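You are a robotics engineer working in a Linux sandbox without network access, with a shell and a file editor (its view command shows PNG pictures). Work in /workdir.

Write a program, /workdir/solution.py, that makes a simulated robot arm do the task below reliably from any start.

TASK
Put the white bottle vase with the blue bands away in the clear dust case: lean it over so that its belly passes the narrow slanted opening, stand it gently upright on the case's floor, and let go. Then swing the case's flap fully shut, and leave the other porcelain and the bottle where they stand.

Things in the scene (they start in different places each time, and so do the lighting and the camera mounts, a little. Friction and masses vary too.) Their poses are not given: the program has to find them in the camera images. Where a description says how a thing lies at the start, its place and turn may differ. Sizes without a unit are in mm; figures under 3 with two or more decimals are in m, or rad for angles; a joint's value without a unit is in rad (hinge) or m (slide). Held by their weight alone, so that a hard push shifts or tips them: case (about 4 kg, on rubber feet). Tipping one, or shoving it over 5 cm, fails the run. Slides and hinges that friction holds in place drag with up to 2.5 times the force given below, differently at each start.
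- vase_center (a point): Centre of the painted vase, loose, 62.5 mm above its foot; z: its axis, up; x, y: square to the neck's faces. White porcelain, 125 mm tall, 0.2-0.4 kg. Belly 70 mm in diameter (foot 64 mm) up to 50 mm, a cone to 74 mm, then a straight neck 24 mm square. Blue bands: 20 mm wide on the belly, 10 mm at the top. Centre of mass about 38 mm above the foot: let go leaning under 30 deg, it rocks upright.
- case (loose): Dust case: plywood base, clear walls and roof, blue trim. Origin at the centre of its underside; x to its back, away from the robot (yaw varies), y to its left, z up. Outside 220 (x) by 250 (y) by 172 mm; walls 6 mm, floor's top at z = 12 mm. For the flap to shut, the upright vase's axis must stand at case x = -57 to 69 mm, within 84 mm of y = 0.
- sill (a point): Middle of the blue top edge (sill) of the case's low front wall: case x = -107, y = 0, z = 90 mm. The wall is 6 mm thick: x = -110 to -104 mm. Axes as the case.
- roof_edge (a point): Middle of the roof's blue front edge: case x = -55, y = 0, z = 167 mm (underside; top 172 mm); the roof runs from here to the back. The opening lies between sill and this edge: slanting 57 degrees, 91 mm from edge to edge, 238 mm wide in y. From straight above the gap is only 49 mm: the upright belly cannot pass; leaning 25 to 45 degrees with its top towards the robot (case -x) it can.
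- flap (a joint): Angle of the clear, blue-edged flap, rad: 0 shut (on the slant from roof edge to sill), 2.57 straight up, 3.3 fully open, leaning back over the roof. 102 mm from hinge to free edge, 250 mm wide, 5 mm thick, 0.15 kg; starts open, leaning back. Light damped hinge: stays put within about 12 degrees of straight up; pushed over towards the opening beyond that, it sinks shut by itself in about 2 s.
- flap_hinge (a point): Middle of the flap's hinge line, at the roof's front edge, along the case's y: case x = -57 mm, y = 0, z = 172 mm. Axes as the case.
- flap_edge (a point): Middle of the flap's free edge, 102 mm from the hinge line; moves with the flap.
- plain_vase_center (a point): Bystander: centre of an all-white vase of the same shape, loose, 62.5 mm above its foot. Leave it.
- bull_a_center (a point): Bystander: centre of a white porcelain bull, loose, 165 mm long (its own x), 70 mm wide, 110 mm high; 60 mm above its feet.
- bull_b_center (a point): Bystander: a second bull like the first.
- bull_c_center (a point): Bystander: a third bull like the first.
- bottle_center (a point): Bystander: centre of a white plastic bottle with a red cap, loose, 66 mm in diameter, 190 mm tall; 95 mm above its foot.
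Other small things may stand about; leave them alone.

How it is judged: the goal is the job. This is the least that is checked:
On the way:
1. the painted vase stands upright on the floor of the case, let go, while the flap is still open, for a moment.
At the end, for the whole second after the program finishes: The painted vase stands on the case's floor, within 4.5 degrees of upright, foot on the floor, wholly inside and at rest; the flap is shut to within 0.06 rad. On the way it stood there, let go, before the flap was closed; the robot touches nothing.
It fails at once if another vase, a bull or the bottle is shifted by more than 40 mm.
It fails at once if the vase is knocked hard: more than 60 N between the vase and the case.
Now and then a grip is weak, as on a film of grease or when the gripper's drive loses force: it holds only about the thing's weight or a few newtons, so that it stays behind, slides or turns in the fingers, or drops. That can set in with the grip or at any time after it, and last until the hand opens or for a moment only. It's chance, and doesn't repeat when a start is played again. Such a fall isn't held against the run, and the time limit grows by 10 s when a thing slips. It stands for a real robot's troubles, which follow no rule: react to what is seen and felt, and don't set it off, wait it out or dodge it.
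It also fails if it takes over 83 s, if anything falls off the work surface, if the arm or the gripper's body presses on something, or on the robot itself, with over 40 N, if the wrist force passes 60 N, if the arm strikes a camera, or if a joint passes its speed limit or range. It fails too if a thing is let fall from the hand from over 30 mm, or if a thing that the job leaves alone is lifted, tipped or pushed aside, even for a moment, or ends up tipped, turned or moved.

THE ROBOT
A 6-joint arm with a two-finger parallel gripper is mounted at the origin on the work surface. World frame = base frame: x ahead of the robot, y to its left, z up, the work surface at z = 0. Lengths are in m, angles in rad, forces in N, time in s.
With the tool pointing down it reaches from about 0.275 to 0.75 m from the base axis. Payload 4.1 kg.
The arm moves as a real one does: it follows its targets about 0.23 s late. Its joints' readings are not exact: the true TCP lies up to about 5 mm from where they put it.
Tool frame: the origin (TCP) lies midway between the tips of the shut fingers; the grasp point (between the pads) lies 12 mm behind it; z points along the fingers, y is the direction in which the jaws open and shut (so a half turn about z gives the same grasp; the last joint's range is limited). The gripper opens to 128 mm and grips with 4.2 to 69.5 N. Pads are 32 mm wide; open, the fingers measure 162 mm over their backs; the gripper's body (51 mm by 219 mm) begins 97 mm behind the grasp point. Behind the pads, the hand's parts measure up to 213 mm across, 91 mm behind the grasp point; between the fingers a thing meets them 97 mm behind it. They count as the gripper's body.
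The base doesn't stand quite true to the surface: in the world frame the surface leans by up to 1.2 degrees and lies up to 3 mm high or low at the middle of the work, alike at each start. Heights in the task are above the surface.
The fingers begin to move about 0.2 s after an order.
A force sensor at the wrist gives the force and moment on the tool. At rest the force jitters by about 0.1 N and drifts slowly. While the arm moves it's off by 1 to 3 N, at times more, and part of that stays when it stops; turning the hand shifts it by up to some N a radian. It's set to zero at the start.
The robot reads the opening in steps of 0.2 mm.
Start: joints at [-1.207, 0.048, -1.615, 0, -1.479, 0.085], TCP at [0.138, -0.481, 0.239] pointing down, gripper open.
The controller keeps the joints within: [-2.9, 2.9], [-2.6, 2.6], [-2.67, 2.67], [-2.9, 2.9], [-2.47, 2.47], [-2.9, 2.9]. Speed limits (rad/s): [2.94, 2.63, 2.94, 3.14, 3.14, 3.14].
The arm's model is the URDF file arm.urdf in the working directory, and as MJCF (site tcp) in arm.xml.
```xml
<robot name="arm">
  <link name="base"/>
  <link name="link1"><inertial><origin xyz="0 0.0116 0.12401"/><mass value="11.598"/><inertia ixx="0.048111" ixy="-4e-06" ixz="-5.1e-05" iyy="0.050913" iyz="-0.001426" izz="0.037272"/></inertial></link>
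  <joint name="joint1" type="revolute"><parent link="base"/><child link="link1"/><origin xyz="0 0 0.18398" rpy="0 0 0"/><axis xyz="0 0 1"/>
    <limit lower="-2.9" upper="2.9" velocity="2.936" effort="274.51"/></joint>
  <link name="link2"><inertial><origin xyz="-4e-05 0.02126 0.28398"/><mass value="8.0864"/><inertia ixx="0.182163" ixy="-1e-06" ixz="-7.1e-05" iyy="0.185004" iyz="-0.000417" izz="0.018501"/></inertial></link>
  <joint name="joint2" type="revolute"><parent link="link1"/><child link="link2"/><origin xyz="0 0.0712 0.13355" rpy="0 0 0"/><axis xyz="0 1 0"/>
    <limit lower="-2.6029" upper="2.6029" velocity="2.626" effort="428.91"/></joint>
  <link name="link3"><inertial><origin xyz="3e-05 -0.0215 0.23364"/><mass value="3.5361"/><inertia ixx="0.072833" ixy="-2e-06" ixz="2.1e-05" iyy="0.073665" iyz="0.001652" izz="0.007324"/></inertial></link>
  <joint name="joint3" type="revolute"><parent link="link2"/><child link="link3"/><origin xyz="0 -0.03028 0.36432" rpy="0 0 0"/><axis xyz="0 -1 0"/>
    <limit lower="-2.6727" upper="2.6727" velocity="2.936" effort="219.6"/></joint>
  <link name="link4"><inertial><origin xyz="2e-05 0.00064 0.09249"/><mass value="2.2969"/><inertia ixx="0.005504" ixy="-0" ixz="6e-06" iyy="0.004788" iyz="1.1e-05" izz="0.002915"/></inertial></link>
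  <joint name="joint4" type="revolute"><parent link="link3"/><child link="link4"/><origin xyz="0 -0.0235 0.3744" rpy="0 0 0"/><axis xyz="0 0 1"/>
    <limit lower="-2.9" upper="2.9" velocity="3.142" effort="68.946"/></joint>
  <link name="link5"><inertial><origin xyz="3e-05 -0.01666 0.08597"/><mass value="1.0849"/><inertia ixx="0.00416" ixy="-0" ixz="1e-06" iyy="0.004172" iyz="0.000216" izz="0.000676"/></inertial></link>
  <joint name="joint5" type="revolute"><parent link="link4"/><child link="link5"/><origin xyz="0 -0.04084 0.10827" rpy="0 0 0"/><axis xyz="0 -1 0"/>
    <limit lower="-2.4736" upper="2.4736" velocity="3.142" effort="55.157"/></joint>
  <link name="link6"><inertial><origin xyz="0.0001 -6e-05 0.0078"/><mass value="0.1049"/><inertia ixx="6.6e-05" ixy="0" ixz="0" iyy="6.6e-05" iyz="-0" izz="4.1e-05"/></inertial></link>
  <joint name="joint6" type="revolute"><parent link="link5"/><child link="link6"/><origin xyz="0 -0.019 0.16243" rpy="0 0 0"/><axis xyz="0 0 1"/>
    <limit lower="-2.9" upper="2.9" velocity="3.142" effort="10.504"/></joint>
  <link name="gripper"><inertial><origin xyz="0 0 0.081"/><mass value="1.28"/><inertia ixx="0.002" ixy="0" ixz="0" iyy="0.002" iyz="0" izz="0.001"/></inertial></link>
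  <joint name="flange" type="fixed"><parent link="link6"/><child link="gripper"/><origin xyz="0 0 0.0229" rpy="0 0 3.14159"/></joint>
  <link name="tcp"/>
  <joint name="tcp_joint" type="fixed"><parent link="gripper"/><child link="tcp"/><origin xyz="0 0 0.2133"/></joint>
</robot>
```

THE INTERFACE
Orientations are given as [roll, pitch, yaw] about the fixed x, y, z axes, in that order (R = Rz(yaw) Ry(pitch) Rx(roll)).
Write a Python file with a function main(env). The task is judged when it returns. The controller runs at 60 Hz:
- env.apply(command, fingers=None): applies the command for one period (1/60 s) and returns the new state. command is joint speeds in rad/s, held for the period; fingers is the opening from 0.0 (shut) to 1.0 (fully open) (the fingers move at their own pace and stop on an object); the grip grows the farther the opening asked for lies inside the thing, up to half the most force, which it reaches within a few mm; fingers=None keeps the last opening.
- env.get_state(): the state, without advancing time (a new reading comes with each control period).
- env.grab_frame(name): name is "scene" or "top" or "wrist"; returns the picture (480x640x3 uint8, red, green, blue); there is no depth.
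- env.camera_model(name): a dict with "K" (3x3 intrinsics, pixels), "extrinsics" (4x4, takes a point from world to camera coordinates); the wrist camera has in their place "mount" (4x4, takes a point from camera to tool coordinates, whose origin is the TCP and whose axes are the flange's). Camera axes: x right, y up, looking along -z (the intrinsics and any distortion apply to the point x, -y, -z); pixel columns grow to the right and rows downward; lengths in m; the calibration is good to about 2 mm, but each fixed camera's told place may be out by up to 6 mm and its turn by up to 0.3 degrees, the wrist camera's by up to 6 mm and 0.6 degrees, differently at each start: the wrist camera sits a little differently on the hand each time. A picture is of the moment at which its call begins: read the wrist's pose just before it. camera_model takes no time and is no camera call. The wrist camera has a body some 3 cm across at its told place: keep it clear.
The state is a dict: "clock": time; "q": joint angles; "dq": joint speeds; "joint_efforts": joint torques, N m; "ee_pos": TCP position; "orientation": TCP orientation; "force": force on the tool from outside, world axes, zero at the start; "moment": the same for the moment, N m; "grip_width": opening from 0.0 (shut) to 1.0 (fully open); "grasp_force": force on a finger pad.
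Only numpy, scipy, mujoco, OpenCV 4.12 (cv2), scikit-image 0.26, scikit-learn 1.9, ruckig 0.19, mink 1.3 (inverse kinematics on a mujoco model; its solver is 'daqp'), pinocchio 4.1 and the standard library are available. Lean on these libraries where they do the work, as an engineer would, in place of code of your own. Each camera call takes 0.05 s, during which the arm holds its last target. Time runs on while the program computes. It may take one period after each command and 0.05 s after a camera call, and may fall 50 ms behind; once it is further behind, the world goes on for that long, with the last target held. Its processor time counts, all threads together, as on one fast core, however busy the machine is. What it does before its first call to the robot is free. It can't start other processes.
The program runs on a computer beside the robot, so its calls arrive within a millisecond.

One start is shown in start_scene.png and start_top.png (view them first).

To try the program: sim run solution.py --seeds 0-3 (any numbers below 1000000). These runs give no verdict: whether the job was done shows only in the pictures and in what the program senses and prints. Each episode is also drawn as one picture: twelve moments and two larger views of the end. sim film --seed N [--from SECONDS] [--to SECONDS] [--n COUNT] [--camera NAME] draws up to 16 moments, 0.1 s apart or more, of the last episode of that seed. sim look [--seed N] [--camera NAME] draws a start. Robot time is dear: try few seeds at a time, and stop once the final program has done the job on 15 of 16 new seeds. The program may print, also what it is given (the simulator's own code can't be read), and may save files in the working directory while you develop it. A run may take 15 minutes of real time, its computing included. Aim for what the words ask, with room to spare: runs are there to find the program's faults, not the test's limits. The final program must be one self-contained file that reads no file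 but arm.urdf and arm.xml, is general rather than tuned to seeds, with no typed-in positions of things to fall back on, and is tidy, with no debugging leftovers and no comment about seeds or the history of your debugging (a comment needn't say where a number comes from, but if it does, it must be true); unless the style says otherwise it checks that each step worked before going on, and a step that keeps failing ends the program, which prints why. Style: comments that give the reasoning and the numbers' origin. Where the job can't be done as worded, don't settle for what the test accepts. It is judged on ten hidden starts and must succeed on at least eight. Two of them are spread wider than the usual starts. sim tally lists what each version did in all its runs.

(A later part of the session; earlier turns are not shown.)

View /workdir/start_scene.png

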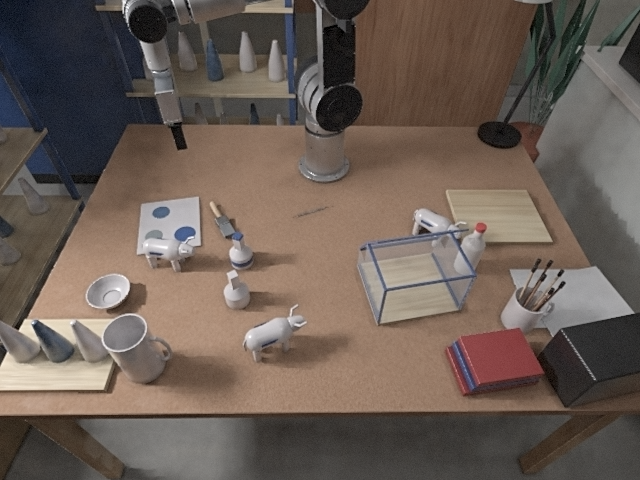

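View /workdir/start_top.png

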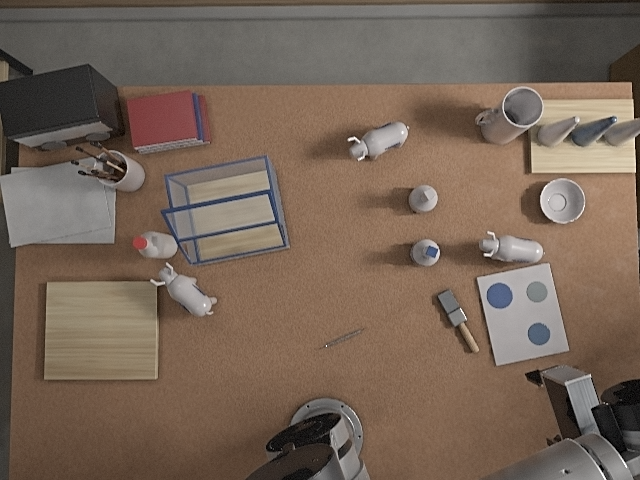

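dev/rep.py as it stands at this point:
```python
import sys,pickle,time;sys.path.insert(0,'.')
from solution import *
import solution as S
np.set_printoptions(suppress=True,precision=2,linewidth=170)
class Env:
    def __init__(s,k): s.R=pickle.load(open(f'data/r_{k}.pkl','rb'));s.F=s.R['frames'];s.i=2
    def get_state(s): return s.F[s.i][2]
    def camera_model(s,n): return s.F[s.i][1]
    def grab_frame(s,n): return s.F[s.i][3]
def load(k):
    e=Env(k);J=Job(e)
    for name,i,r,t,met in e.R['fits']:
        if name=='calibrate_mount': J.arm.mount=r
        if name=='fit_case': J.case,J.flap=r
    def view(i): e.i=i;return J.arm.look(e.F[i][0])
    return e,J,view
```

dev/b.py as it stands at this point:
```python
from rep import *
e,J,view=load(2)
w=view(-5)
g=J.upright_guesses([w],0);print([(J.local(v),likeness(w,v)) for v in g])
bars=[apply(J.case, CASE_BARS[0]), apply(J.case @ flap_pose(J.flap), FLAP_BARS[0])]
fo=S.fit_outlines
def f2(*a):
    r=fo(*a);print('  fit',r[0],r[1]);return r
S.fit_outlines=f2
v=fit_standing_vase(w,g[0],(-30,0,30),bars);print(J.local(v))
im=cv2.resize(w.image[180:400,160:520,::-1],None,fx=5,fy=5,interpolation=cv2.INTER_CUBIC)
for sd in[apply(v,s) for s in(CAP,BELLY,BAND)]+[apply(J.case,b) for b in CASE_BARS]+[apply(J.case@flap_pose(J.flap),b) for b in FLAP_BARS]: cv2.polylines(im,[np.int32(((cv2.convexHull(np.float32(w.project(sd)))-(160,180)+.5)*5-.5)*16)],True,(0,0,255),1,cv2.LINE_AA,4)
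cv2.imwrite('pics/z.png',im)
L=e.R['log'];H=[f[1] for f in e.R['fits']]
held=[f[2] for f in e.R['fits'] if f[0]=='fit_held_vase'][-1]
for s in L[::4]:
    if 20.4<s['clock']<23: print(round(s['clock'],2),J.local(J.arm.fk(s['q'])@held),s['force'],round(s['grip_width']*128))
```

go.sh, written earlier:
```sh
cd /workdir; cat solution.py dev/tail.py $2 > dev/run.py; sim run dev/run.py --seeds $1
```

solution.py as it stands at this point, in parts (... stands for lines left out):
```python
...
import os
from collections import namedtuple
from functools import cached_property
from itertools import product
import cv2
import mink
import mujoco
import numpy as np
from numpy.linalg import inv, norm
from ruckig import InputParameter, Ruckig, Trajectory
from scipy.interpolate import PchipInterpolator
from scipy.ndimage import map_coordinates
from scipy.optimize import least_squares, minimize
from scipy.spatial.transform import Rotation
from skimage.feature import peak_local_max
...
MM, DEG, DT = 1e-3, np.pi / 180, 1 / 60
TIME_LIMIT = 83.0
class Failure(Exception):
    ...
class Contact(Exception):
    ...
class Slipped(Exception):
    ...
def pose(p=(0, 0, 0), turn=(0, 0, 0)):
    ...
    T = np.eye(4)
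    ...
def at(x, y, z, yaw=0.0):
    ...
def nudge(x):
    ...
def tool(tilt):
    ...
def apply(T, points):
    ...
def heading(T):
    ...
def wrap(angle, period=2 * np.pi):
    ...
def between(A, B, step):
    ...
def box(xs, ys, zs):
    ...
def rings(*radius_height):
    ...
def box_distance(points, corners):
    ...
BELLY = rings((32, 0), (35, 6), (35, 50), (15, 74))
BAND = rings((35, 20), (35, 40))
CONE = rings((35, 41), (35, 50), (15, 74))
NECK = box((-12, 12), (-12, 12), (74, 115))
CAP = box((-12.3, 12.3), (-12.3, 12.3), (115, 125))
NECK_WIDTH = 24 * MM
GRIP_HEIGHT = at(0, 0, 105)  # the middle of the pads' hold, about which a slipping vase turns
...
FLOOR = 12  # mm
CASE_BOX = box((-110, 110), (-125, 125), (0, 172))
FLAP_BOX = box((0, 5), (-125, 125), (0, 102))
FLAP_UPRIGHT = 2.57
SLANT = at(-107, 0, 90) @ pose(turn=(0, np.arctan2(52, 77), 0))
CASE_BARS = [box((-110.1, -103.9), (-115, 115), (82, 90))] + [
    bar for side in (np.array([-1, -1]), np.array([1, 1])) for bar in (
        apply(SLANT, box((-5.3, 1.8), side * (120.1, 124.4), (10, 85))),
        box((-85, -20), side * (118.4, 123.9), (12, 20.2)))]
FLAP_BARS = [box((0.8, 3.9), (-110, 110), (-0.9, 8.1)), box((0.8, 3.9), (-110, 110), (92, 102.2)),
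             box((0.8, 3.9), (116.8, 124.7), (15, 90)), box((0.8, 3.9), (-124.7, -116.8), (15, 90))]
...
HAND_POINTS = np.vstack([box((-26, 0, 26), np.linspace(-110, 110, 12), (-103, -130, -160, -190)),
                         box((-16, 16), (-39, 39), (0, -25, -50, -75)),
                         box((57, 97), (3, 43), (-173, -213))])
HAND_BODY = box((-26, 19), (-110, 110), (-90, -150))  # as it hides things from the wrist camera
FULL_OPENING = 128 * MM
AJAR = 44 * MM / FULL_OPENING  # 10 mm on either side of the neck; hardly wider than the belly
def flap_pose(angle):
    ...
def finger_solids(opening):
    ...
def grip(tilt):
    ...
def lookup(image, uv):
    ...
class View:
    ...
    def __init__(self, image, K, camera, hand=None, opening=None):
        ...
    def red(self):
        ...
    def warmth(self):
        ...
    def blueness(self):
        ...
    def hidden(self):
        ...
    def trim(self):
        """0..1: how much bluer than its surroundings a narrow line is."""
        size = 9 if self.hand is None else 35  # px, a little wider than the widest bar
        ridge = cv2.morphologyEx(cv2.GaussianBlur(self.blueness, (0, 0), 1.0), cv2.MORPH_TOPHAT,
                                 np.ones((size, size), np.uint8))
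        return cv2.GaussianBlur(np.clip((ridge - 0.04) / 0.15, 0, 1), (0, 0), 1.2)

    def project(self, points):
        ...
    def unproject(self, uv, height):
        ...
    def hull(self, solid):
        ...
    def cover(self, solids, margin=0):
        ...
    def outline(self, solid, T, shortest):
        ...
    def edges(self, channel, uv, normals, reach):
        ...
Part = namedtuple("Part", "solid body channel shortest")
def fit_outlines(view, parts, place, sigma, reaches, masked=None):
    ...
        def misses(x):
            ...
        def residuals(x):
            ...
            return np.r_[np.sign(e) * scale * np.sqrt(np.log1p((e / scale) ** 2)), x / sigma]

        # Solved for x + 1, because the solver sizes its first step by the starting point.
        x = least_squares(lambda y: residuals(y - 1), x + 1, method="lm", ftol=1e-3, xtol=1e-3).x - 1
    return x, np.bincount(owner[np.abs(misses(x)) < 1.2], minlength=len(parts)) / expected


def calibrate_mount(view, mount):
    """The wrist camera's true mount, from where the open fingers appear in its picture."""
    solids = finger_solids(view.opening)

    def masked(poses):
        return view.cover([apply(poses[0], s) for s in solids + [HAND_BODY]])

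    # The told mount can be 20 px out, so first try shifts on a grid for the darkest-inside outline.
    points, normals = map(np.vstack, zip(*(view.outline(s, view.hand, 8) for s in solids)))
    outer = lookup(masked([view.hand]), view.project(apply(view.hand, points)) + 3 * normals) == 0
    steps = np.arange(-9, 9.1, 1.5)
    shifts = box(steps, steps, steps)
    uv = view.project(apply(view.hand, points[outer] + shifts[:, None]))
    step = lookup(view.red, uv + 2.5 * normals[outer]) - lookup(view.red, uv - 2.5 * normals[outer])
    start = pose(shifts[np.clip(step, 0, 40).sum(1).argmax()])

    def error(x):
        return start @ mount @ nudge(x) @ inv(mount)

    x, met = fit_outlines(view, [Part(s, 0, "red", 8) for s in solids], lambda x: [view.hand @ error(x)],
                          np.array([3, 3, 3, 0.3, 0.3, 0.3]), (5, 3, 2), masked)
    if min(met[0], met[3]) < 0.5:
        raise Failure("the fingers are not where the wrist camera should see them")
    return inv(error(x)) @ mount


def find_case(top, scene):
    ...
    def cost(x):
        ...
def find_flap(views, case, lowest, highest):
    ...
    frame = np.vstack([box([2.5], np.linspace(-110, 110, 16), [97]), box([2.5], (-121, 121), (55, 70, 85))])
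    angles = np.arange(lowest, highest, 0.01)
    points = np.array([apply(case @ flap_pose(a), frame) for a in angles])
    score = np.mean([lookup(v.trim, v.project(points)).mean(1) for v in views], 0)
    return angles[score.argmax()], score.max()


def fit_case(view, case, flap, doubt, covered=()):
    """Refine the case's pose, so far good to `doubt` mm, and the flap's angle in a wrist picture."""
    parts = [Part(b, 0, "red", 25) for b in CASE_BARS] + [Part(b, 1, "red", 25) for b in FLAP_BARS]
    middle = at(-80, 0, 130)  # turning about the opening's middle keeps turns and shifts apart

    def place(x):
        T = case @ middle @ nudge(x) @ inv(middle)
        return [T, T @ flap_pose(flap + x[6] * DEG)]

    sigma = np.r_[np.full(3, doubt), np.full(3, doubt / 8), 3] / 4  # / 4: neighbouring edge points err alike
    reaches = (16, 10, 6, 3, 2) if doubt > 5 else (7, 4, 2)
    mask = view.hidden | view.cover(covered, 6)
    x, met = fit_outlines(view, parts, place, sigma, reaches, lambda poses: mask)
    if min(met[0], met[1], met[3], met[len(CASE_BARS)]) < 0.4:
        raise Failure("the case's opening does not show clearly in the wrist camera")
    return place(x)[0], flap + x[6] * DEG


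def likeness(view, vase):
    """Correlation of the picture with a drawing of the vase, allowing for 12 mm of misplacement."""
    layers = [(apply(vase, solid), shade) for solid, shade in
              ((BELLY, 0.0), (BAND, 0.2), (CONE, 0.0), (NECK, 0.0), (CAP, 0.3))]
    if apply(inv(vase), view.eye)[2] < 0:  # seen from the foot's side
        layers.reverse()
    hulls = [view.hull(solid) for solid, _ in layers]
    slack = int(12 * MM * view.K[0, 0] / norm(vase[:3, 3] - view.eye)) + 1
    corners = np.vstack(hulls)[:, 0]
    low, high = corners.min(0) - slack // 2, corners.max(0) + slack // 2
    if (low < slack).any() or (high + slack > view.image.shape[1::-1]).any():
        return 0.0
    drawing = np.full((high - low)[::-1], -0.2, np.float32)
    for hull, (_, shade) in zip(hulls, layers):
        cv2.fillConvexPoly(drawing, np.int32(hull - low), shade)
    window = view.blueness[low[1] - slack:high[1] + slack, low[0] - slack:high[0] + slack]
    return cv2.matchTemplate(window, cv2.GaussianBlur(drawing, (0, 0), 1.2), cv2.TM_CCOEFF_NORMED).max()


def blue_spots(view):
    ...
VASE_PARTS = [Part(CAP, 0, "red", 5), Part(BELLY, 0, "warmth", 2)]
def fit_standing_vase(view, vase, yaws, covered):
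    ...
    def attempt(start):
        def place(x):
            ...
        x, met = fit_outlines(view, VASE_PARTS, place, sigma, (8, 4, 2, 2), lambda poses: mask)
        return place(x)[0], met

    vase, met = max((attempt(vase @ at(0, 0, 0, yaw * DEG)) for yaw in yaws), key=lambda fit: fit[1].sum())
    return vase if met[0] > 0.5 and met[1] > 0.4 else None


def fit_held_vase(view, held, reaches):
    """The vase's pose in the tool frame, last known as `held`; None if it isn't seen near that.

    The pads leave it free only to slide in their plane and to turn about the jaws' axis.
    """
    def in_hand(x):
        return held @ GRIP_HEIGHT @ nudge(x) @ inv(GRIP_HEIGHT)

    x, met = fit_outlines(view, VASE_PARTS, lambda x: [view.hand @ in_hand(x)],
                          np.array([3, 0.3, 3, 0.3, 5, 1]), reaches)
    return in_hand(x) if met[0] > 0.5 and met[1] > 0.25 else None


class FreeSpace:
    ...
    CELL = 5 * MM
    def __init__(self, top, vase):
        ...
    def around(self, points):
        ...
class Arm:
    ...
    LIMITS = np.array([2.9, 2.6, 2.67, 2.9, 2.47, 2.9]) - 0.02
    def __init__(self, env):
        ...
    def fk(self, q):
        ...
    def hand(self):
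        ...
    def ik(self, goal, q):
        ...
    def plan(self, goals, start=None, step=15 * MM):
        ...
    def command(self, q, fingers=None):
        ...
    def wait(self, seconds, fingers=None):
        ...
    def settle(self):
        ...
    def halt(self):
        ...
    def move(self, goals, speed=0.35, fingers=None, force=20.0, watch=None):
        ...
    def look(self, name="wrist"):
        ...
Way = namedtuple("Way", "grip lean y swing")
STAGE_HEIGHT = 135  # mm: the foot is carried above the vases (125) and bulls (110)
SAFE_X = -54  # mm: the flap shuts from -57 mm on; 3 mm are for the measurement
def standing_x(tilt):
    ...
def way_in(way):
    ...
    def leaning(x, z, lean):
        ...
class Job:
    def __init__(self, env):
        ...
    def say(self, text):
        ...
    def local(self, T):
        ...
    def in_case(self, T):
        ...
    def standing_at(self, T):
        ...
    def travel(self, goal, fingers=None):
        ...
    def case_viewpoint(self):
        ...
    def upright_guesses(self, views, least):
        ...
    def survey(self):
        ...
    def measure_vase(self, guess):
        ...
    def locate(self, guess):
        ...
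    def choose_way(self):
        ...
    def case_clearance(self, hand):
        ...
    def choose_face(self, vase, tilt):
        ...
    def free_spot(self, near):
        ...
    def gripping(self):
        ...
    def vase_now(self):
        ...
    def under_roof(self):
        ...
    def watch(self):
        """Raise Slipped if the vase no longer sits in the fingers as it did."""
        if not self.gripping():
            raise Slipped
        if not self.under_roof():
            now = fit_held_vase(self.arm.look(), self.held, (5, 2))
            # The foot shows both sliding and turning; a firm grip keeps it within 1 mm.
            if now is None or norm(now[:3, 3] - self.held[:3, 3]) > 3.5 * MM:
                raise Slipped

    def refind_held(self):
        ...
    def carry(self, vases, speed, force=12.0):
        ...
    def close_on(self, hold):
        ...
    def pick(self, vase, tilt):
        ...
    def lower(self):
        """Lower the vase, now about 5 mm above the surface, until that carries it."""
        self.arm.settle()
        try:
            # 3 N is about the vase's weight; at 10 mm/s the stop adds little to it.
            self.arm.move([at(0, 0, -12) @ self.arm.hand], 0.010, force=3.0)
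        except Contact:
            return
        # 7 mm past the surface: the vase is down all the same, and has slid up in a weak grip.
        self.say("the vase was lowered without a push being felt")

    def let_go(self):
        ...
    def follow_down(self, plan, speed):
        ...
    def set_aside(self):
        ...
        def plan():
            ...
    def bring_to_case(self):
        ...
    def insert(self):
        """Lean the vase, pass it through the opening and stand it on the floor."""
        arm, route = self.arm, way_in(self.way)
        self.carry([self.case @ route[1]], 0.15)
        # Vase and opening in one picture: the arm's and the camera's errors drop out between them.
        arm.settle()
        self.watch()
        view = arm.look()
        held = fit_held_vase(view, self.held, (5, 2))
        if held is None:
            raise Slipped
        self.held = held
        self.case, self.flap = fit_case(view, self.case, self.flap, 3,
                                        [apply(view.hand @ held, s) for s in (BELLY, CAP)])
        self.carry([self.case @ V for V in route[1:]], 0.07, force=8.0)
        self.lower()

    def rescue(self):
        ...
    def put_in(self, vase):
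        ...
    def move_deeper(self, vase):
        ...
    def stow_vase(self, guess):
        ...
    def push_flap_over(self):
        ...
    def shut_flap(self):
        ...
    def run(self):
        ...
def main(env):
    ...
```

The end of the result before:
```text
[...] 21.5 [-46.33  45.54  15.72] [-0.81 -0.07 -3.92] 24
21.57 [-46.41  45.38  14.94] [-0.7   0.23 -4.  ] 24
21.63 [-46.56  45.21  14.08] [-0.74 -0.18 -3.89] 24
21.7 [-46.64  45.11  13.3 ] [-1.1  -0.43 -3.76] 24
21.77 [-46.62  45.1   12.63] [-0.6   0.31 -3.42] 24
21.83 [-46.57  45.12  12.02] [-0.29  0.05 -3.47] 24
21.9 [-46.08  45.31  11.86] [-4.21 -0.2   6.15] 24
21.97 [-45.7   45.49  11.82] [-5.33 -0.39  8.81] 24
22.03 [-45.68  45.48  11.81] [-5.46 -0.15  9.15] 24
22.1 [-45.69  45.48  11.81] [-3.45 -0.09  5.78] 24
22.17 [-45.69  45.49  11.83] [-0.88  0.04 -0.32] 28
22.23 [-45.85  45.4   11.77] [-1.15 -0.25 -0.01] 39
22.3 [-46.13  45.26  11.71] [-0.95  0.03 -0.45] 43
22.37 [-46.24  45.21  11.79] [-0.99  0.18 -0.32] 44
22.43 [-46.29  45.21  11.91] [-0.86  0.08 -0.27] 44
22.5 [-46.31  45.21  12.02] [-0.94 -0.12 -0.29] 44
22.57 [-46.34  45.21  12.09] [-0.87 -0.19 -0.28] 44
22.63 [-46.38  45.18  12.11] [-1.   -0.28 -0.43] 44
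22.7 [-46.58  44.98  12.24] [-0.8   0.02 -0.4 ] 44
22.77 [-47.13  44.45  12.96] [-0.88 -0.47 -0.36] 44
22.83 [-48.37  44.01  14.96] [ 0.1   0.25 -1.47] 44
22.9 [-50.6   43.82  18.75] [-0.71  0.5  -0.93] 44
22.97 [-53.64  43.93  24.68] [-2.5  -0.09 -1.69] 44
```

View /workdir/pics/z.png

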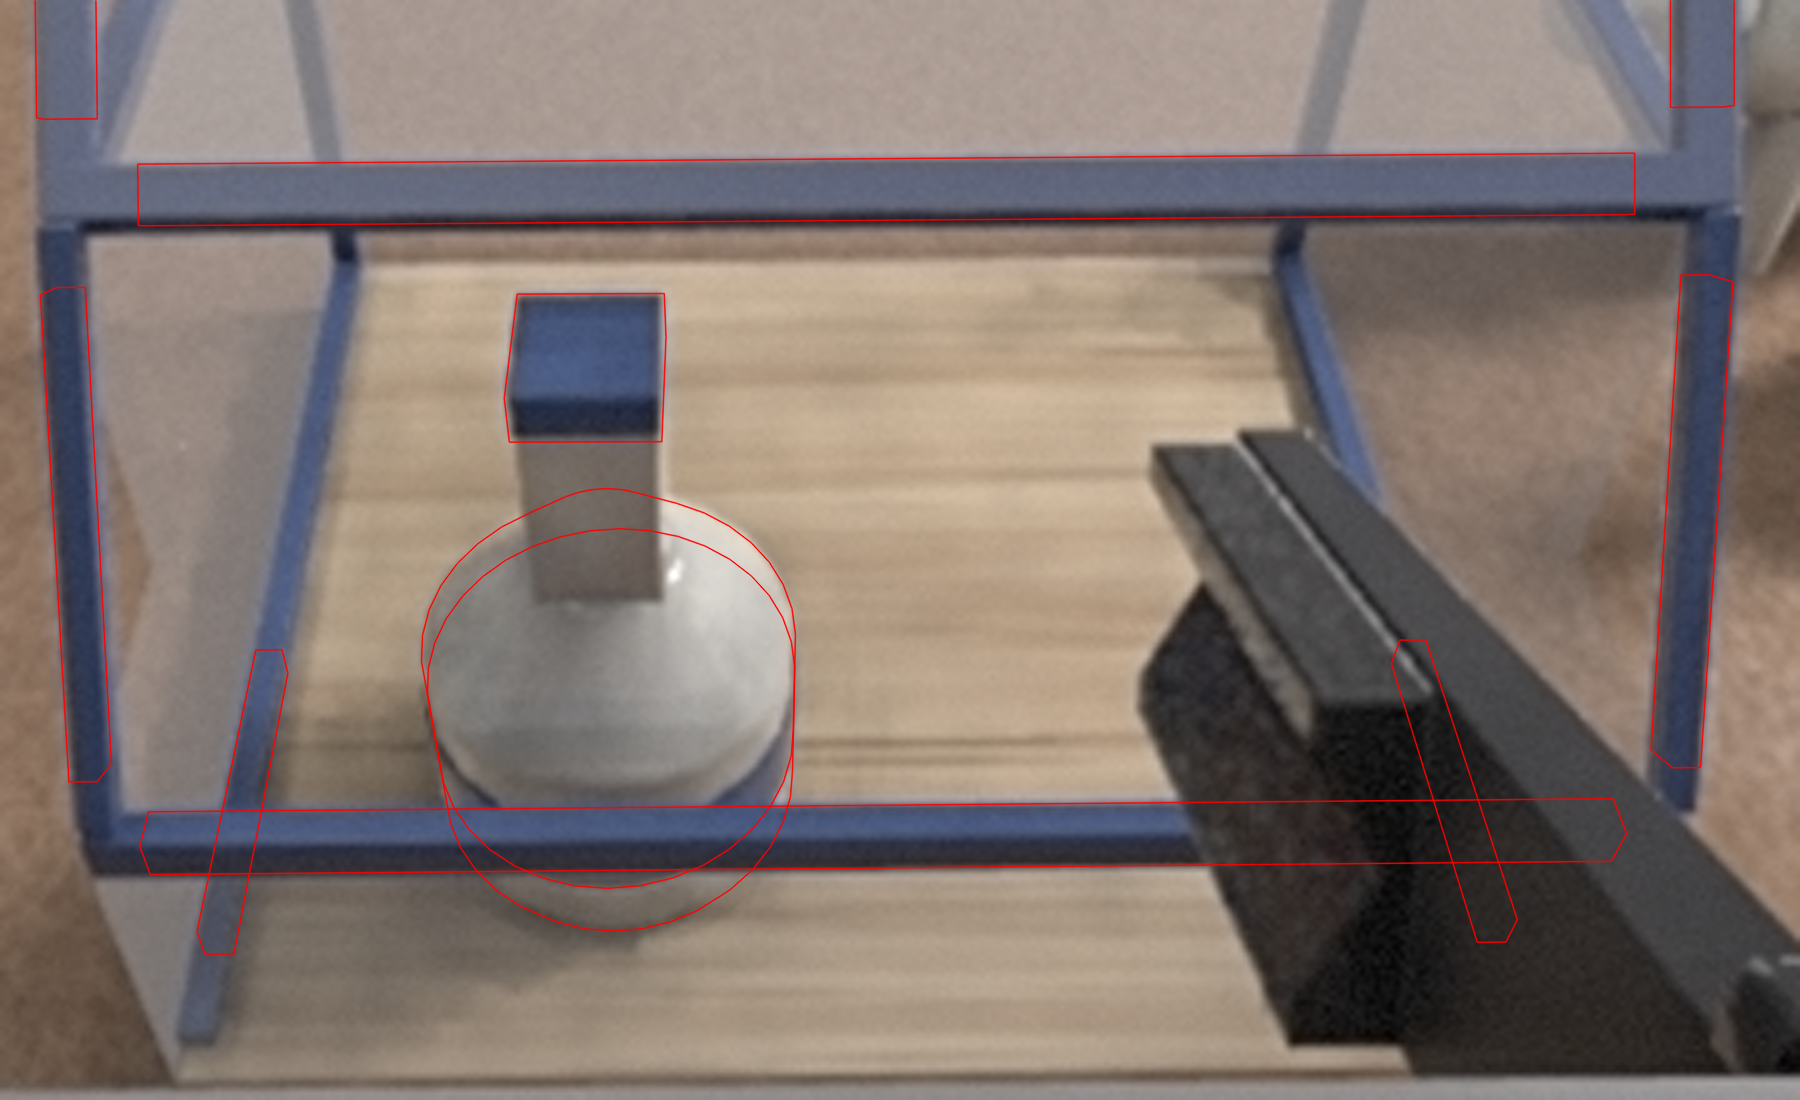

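```bash
cd /workdir; python - <<'E'
s=open('solution.py').read()
s=s.replace("met[len(CASE_BARS)]) < 0.4","met[len(CASE_BARS)]) < 0.3")
s=s.replace('''            # 3 N is about the vase's weight; at 10 mm/s the stop adds little to it.
            self.arm.move([at(0, 0, -12) @ self.arm.hand], 0.010, force=3.0)''','''            # 3 N is about the vase's weight; at 7 mm/s the stop adds only some N to it.
            self.arm.move([at(0, 0, -11) @ self.arm.hand], 0.007, force=3.0)''').replace("# 7 mm past","# 6 mm past")
open('solution.py','w').write(s)
E
bash dev/go.sh 28,16,6; for k in 3 4 5; do python dev/show.py $k -q 3 5 -5 -4 -3 -1; cp pics/z.png pics/z$k.png; done
```

```text
seed 28: ran (18.25 s, 0.23 s of it while the program computed)
  peaks (forces smoothed over 0.04 s; joint_speed as a share of its limit): {'wrist_N': 10.4, 'joint_speed': 0.51}
  printed:
      3.7 s  [0.569 0.282 0.001] -0.18 2.91 [0.45 0.63 0.   0.  ]
    Stopped: the case's opening does not show clearly in the wrist camera
    rec 4
seed 16: ran (37.69 s, 1.09 s of it while the program computed)
  peaks (forces smoothed over 0.04 s; joint_speed as a share of its limit): {'wrist_N': 6.58, 'joint_speed': 0.48}
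  printed:
      2.9 s  [0.597 0.045 0.005] 0.00 3.29 [  0.4    0.59 -45.     0.38]
     27.4 s  the vase does not stand where it should: searching
    Stopped: the vase is not standing anywhere to be seen
    rec 5
seed 6: ran (5.83 s, 0.15 s of it while the program computed)
  peaks (forces smoothed over 0.04 s; joint_speed as a share of its limit): {'wrist_N': 3.22, 'joint_speed': 0.4}
  printed:
    Stopped: the case's opening does not show clearly in the wrist camera
    rec 3
seed 6 drawn, picture: /workdir/pics/film_16_6.png
seed 16 drawn, picture: /workdir/pics/film_16_16.png
seed 28 drawn, picture: /workdir/pics/film_16_28.png
3 run
1 0.1 find_case  None 113ms
2 4.4 calibrate_mount [ 0.8  -1.63  4.73] [1.   0.92 1.   1.   1.   0.86] 94ms
3 4.4 find_flap [2.3  0.07]  13ms
frames 4
1 0.1 find_case  None 120ms
2 3.6 calibrate_mount [-1.34  3.62 -0.96] [1.   1.   1.   1.   1.   0.83] 91ms
3 3.7 find_flap [2.95 0.38]  11ms
3 3.7 fit_case [569.48 281.98   0.96] up[-0.69 -0.25] yaw -10.5 flap 2.91 [1.   1.   0.81 0.85 0.94 1.   1.   0.65 0.88] 56ms
4 5.7 fit_standing_vase [460.53 -54.8   -0.33] up[-1.41  0.59] incase [ -45.57 -351.02    1.48] [1. 1.] 48ms
5 7.7 fit_standing_vase [459.56 -56.67  -0.58] up[-1.33  0.76] incase [ -46.19 -353.03    1.26] [1.   0.96] 24ms
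frames 27
1 0.1 find_case  None 115ms
2 2.9 calibrate_mount [3.82 1.68 3.79] [1.   1.   1.   1.   1.   0.33] 72ms
3 2.9 find_flap [3.31 0.4 ]  15ms
3 2.9 fit_case [597.42  45.26   4.87] up[-0.96  0.05] yaw 0.3 flap 3.29 [0.98 0.61 0.   1.   1.   0.95 1.   0.67 0.93] 64ms
4 4.8 fit_standing_vase [ 535.1  -156.85    3.66] up[-1.06  0.71] incase [ -63.34 -201.79   -0.33] [1. 1.] 71ms
5 7.8 fit_standing_vase [ 534.2  -158.33    0.86] up[-1.24  0.81] incase [ -64.29 -203.27   -3.11] [1. 1.] 20ms
27 17.3 fit_case [597.55  40.64   2.46] up[-0.95  0.21] yaw 0.2 flap 3.28 [0.93 1.   0.26 0.96 0.   0.77 0.92 0.61 0.63] 44ms
37 27.4 fit_standing_vase  [0.88 0.37] 64ms
37 27.4 fit_standing_vase  [0.2  0.11] 72ms
37 27.4 fit_standing_vase  [0.33 0.07] 84ms
40 35.4 fit_standing_vase  [1.   0.28] 76ms
40 35.4 fit_standing_vase  [0.22 0.06] 84ms
40 35.4 fit_standing_vase  [0.2  0.26] 88ms
41 35.9 fit_standing_vase  [1.   0.31] 104ms
41 35.9 fit_standing_vase  [0.2  0.11] 112ms
41 35.9 fit_standing_vase  [0.25 0.21] 136ms
frames 42
Traceback (most recent call last):
  File "/workdir/dev/show.py", line 23, in <module>
    im=ims.get(i%len(F),F[i][3][...,::-1].copy());cv2.putText(im,f"{i} {F[i][2]['clock']:.1f}",(5,470),0,.8,(0,255,255),2);I.append(im)
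                        ~^^^
IndexError: list index out of range
```

```bash
cd /workdir; cat > dev/b.py <<'E'
from rep import *
def draw(w,sol):
    im=w.image[...,::-1].copy()
    for sd in sol: cv2.polylines(im,[np.int32(cv2.convexHull(np.float32(w.project(sd)))*16)],True,(0,0,255),1,cv2.LINE_AA,4)
    return im
def cs(C,f): return [apply(C,b) for b in CASE_BARS]+[apply(C@flap_pose(f),b) for b in FLAP_BARS]
I=[]
e,J,view=load(3);C=e.R['fits'][0][2];print(C);I+=[draw(view(0),cs(C,3.3)),cv2.cvtColor(np.uint8(view(0).trim*255),8),draw(view(3),[])]
e,J,view=load(4);I+=[draw(view(3),cs(J.case,J.flap)),draw(view(-1),cs(J.case,J.flap)),draw(view(-1),[])]
e,J,view=load(5);I+=[draw(view(3),cs(*[f[2] for f in e.R['fits'] if f[0]=='fit_case'][0])),draw(view(27),cs(J.case,J.flap)),draw(view(37),[])]
cv2.imwrite('pics/z.png',np.vstack([np.hstack(I[i:i+3]) for i in range(0,len(I),3)]))
E
python dev/b.py
```

View /workdir/pics/z.png

```text
[[ 0.99 -0.16  0.    0.78]
 [ 0.16  0.99  0.    0.42]
 [ 0.    0.    1.    0.  ]
 [ 0.    0.    0.    1.  ]]
```

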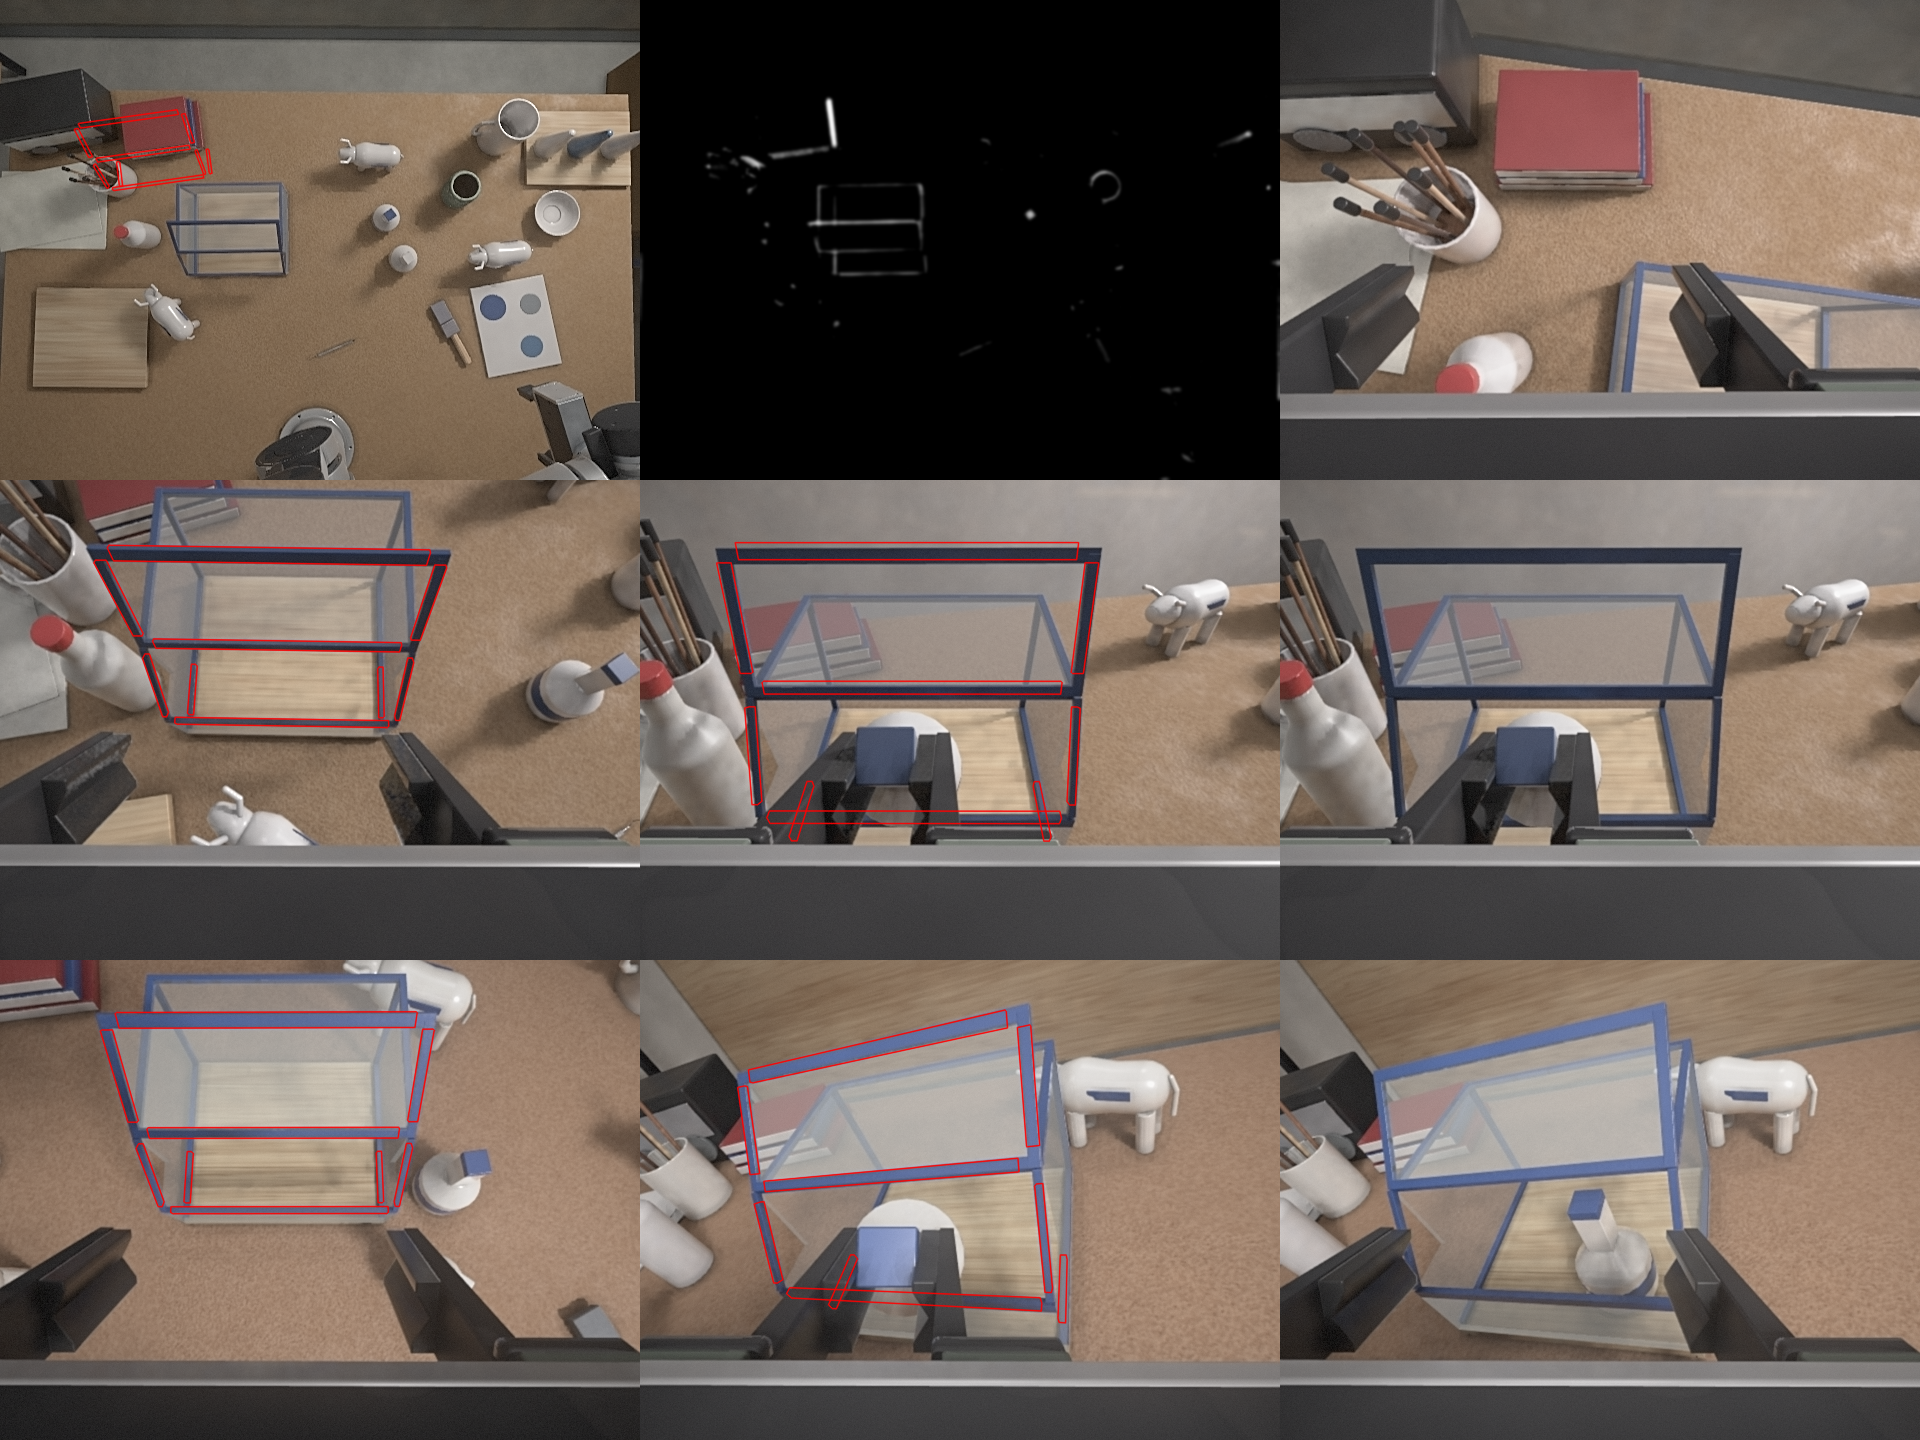

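```bash
cd /workdir; python - <<'E'
s=open('solution.py').read()
s=s.replace('''        ridge = cv2.morphologyEx(cv2.GaussianBlur(self.blueness, (0, 0), 1.0), cv2.MORPH_TOPHAT,
                                 np.ones((size, size), np.uint8))
        return cv2.GaussianBlur(np.clip((ridge - 0.04) / 0.15, 0, 1), (0, 0), 1.2)''','''        ridge = cv2.morphologyEx(cv2.GaussianBlur(self.blueness, (0, 0), 0.7), cv2.MORPH_TOPHAT,
                                 np.ones((size, size), np.uint8))
        # Capped early, so that a long faint bar outweighs a short bright one such as a book's spine.
        return cv2.GaussianBlur(np.clip((ridge - 0.025) / (0.06 if self.hand is None else 0.15), 0, 1), (0, 0), 1.2)''')
s=s.replace('''def calibrate_mount(view, mount):''','''def best_shift(view, solids, mask, reach):
    """The shift, on a grid within `reach` mm, that makes these solids darkest against their surroundings.

    It gives the edge fit its start, which would else lock onto a wrong edge.
    """
    points, normals = map(np.vstack, zip(*(view.outline(s, np.eye(4), 8) for s in solids)))
    seen = lookup(1 - mask, view.project(points) + 3 * normals) == 1
    points, normals = points[seen][::2], normals[seen][::2]
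    across = np.arange(-reach, reach + 0.1, 1.5)
    shifts = box(across, across, np.linspace(-reach, reach, 5)) @ view.axes.T
    uv = np.round(view.project(points + shifts[:, None])[:, :, None] + 2.5 * normals[:, None] * [[1], [-1]])
    red = view.red[np.int32(uv[..., 1]).clip(0, 479), np.int32(uv[..., 0]).clip(0, 639)]
    return pose(shifts[np.clip(red[..., 0] - red[..., 1], 0, 30).sum(1).argmax()])


def calibrate_mount(view, mount):''')
a=s.index("    # The told mount can be 20 px out");b=s.index("    def error(x):")
s=s[:a]+'''    shift = best_shift(view, [apply(view.hand, s) for s in solids], masked([view.hand]), 9)
    start = inv(view.hand) @ shift @ view.hand

'''+s[b:]
a=s.index('def fit_case');b=s.index('def likeness')
s=s[:a]+'''def fit_case(view, case, flap, doubt, covered=()):
    """Refine the case's pose, so far good to `doubt` mm, and the flap's angle in a wrist picture."""
    parts = [Part(b, 0, "red", 25) for b in CASE_BARS] + [Part(b, 1, "red", 25) for b in FLAP_BARS]
    mask = view.hidden | view.cover(covered, 6)
    hinge_bar = apply(flap_pose(flap), FLAP_BARS[0])
    case = best_shift(view, [apply(case, b) for b in CASE_BARS + [hinge_bar]], mask, doubt) @ case
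    middle = at(-80, 0, 130)  # turning about the opening's middle keeps turns and shifts apart

    def place(x):
        T = case @ middle @ nudge(x) @ inv(middle)
        return [T, T @ flap_pose(flap + x[6] * DEG)]

    sigma = np.r_[np.full(3, 2.0), np.full(3, doubt / 40), 3]
    x, met = fit_outlines(view, parts, place, sigma, (8, 5, 3, 2), lambda poses: mask)
    if min(met[0], met[1], met[3], met[len(CASE_BARS)]) < 0.3:  # the sill, both slants, the hinge
        raise Failure("the case's opening does not show clearly in the wrist camera")
    return place(x)[0], flap + x[6] * DEG


'''+s[b:]
s=s.replace("doubt=12)","doubt=15)").replace("self.flap, 3,\n","self.flap, 7.5,\n")
open('solution.py','w').write(s)
E
cat >> dev/rep.py <<'E'
def draw(w,sol):
    im=w.image[...,::-1].copy()
    for sd in sol: cv2.polylines(im,[np.int32(cv2.convexHull(np.float32(w.project(sd)))*16)],True,(0,0,255),1,cv2.LINE_AA,4)
    return im
def cs(C,f): return [apply(C,b) for b in CASE_BARS]+[apply(C@flap_pose(f),b) for b in FLAP_BARS]
def sheet(I,n=3):
    while len(I)%n: I.append(I[0]*0)
    cv2.imwrite('pics/z.png',np.vstack([np.hstack(I[i:i+n]) for i in range(0,len(I),n)]))
def verbose():
    fo=S.fit_outlines
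    def f2(*a):
        r=fo(*a);print('  fit',r[0],r[1]);return r
    S.fit_outlines=f2
E
cat > dev/b.py <<'E'
from rep import *
verbose();I=[]
mz=S.minimize
def m2(*a,**k):
    r=mz(*a,**k);print('   nm',r.x,round(r.fun,2));return r
S.minimize=m2
for k,ie,ic in((3,0,0),(2,26,35),(4,-1,0),(5,27,37)):
    e,J,view=load(k);top,sc=view(0),view(1);C=find_case(top,sc);print(k,C[:3,3]*1e3)
    if not ie: continue
    w=view(2);m=e.F[2][1]['mount'];J.arm.mount=m;print((calibrate_mount(view(2),m)-m)[:3,3]*1e3);e,J,view=load(k)
    w=view(3);f=find_flap([w,top,sc],C,2.3,3.4);C,f=fit_case(w,C,f[0],15);print(C[:3,3]*1e3,C[:2,2]/DEG,f);I.append(draw(w,cs(C,f)))
    w=view(ie);held=[f[2] for f in e.R['fits'] if f[0]=='fit_held_vase'][0]
    t=time.time();C,f=fit_case(w,C,f,7.5,[apply(w.hand@held,s) for s in(BELLY,CAP)]);print(C[:3,3]*1e3,C[:2,2]/DEG,f,time.time()-t);I.append(draw(w,cs(C,f)))
    if not ic: I.append(I[-1]*0);continue
    w=view(ic);J.case,J.flap=C,f=fit_case(w,C,f,7.5);print(C[:3,3]*1e3,C[:2,2]/DEG,f)
    g=J.upright_guesses([w],0.4);bars=[apply(J.case, CASE_BARS[0]), apply(J.case @ flap_pose(J.flap), FLAP_BARS[0])]
    v=fit_standing_vase(w,g[0],(-30,0,30),bars);print(None if v is None else J.local(v));v=g[0] if v is None else v
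    c=np.int32(w.project(apply(v,[0,0,.06])));I.append(cv2.resize(draw(w,[apply(v,s) for s in(CAP,BELLY)])[c[1]-90:c[1]+90,c[0]-120:c[0]+120],(640,480)))
sheet(I)
E
python dev/b.py
```

View /workdir/pics/z.png

```text
   nm [557.7  205.72   0.02] -0.48
   nm [557.63 205.68   0.02] -0.48
   nm [557.63 205.82   0.02] -0.48
3 [557.63 205.82   0.  ]
   nm [648.51  93.    -0.19] -0.57
   nm [648.32  93.5   -0.19] -0.57
   nm [648.3   93.35  -0.19] -0.57
2 [648.51  93.     0.  ]
  fit [ 0.3   0.37 -2.86 -0.01  0.28  0.24] [1.   0.92 0.83 1.   1.   1.  ]
[ 3.6  -1.77  2.62]
  fit [-0.36 -1.87  2.82  0.5  -0.54 -0.21  2.53] [0.93 1.   0.56 0.7  0.62 1.   0.97 0.83 0.8 ]
[648.63  96.53   3.25] [-0.62 -0.39] 3.274161075745999
  fit [-1.62  1.1   3.23 -0.12 -0.17  0.09  1.39] [0.93 1.   0.85 0.88 0.   0.65 1.   0.88 1.  ]
[647.09  96.32   0.83] [-0.76 -0.24] 3.298418023282812 0.0706338882446289
  fit [-0.06  1.5   0.05  0.01 -0.12 -0.03  0.28] [0.91 1.   0.   0.9  0.8  0.65 1.   0.94 1.  ]
[647.28  96.24   1.05] [-0.88 -0.22] 3.303219235141886
  fit [ 1.99  1.3  -1.65 -0.5   0.84 28.98] [0.82 0.68]
  fit [ 2.7   0.2  -1.86 -0.13  0.77  1.24] [0.88 0.66]
  fit [  2.18  -1.04  -1.62   0.06   0.73 -26.9 ] [0.82 0.66]
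[-47.98  46.43  10.15]
   nm [563.9  283.23  -0.18] -0.55
   nm [563.69 282.79  -0.18] -0.55
   nm [563.84 283.18  -0.18] -0.55
4 [563.84 283.18   0.  ]
  fit [-0.62 -1.48 -0.55  0.41 -0.15 -0.14] [1.   1.   1.   1.   1.   0.83]
[-1.33  3.63 -0.92]
  fit [-0.05 -0.66 -0.81  0.35 -0.53 -0.29 -0.81] [1.   1.   0.88 0.85 0.94 1.   1.   0.65 0.83]
[569.26 281.96   0.89] [-0.58 -0.25] 2.905910095984857
  fit [-2.63  0.33  1.84 -0.13 -0.23 -0.01  1.41] [0.   1.   1.   0.94 0.   0.52 0.78 0.58 0.97]
Traceback (most recent call last):
  File "/workdir/dev/b.py", line 13, in <module>
    t=time.time();C,f=fit_case(w,C,f,7.5,[apply(w.hand@held,s) for s in(BELLY,CAP)]);print(C[:3,3]*1e3,C[:2,2]/DEG,f,time.time()-t);I.append(draw(w,cs(C,f)))
                      ~~~~~~~~^^^^^^^^^^^^^^^^^^^^^^^^^^^^^^^^^^^^^^^^^^^^^^^^^^^^^^
  File "/workdir/solution.py", line 384, in fit_case
    raise Failure("the case's opening does not show clearly in the wrist camera")
solution.Failure: the case's opening does not show clearly in the wrist camera
```

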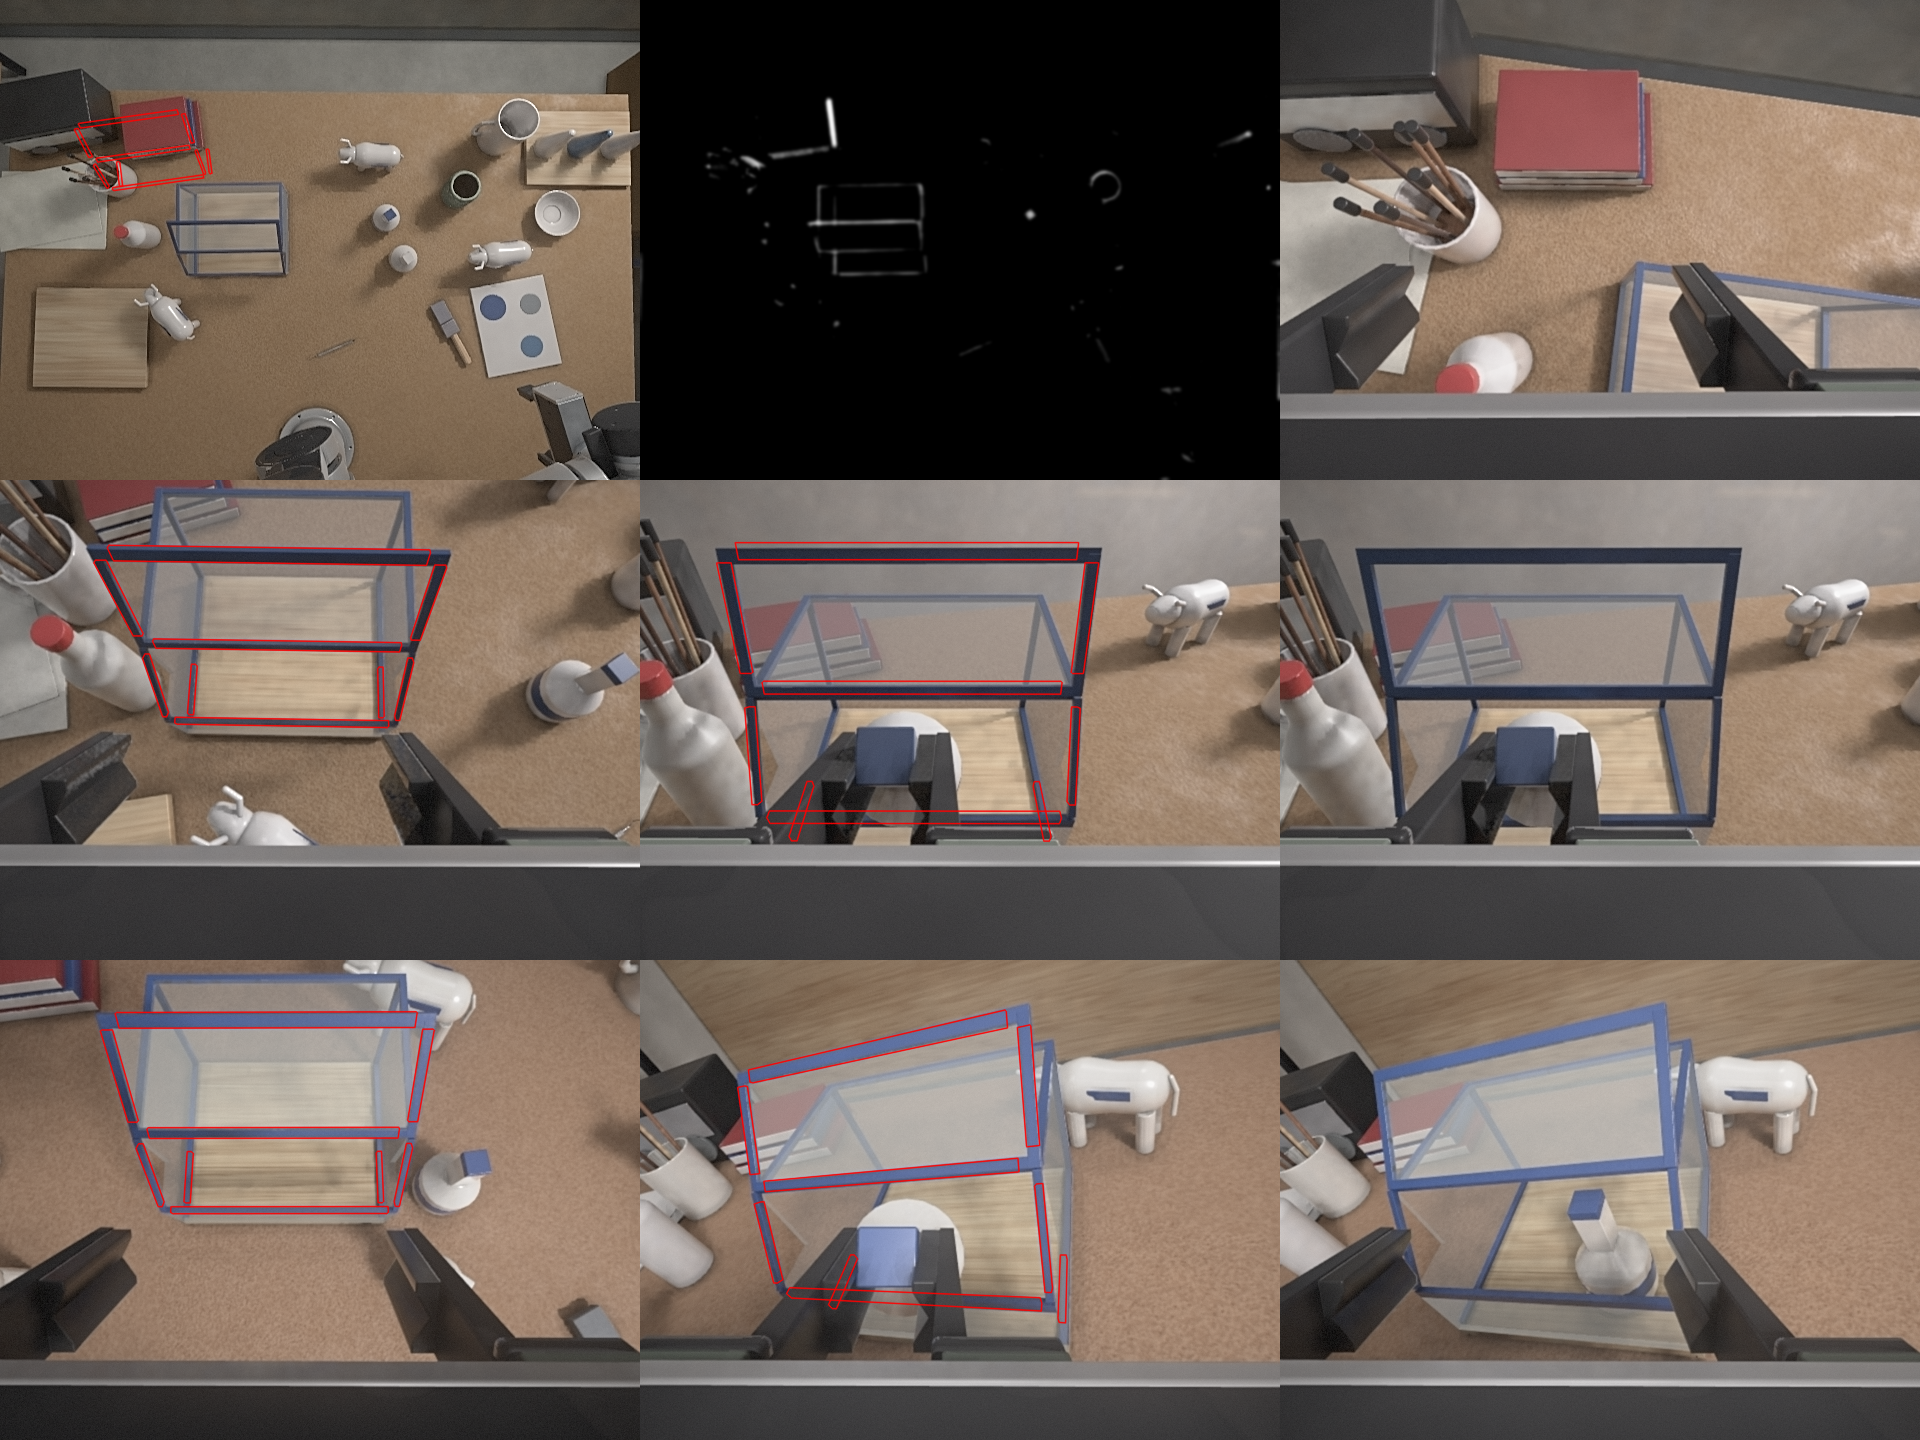

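```bash
cd /workdir; cat > dev/c.py <<'E'
from rep import *
e,J,view=load(2);w=view(26);M=J.arm.mount
def un(uv,z):
    r=M[:3,:3]@np.array([(uv[0]-w.K[0,2])/w.K[0,0],-(uv[1]-w.K[1,2])/w.K[0,0],-1]);return (M[:3,3]+r*(z*MM-M[2,3])/r[2])*1e3
for z in(-95,-103):print([un(p,z) for p in((320,396),(190,375),(62,376),(260,373),(385,373),(505,373))])
E
python dev/c.py
```

```text
[array([ 10.63,  25.17, -95.  ]), array([ 17.5 , -10.07, -95.  ]), array([ 17.5 , -44.62, -95.  ]), array([ 17.95,   8.89, -95.  ]), array([ 17.65,  42.78, -95.  ]), array([ 17.37,  75.47, -95.  ])]
[array([  16.53,   24.83, -103.  ]), array([  22.83,   -7.44, -103.  ]), array([  22.82,  -39.09, -103.  ]), array([  23.24,    9.93, -103.  ]), array([  22.97,   40.97, -103.  ]), array([  22.7 ,   70.91, -103.  ])]
```

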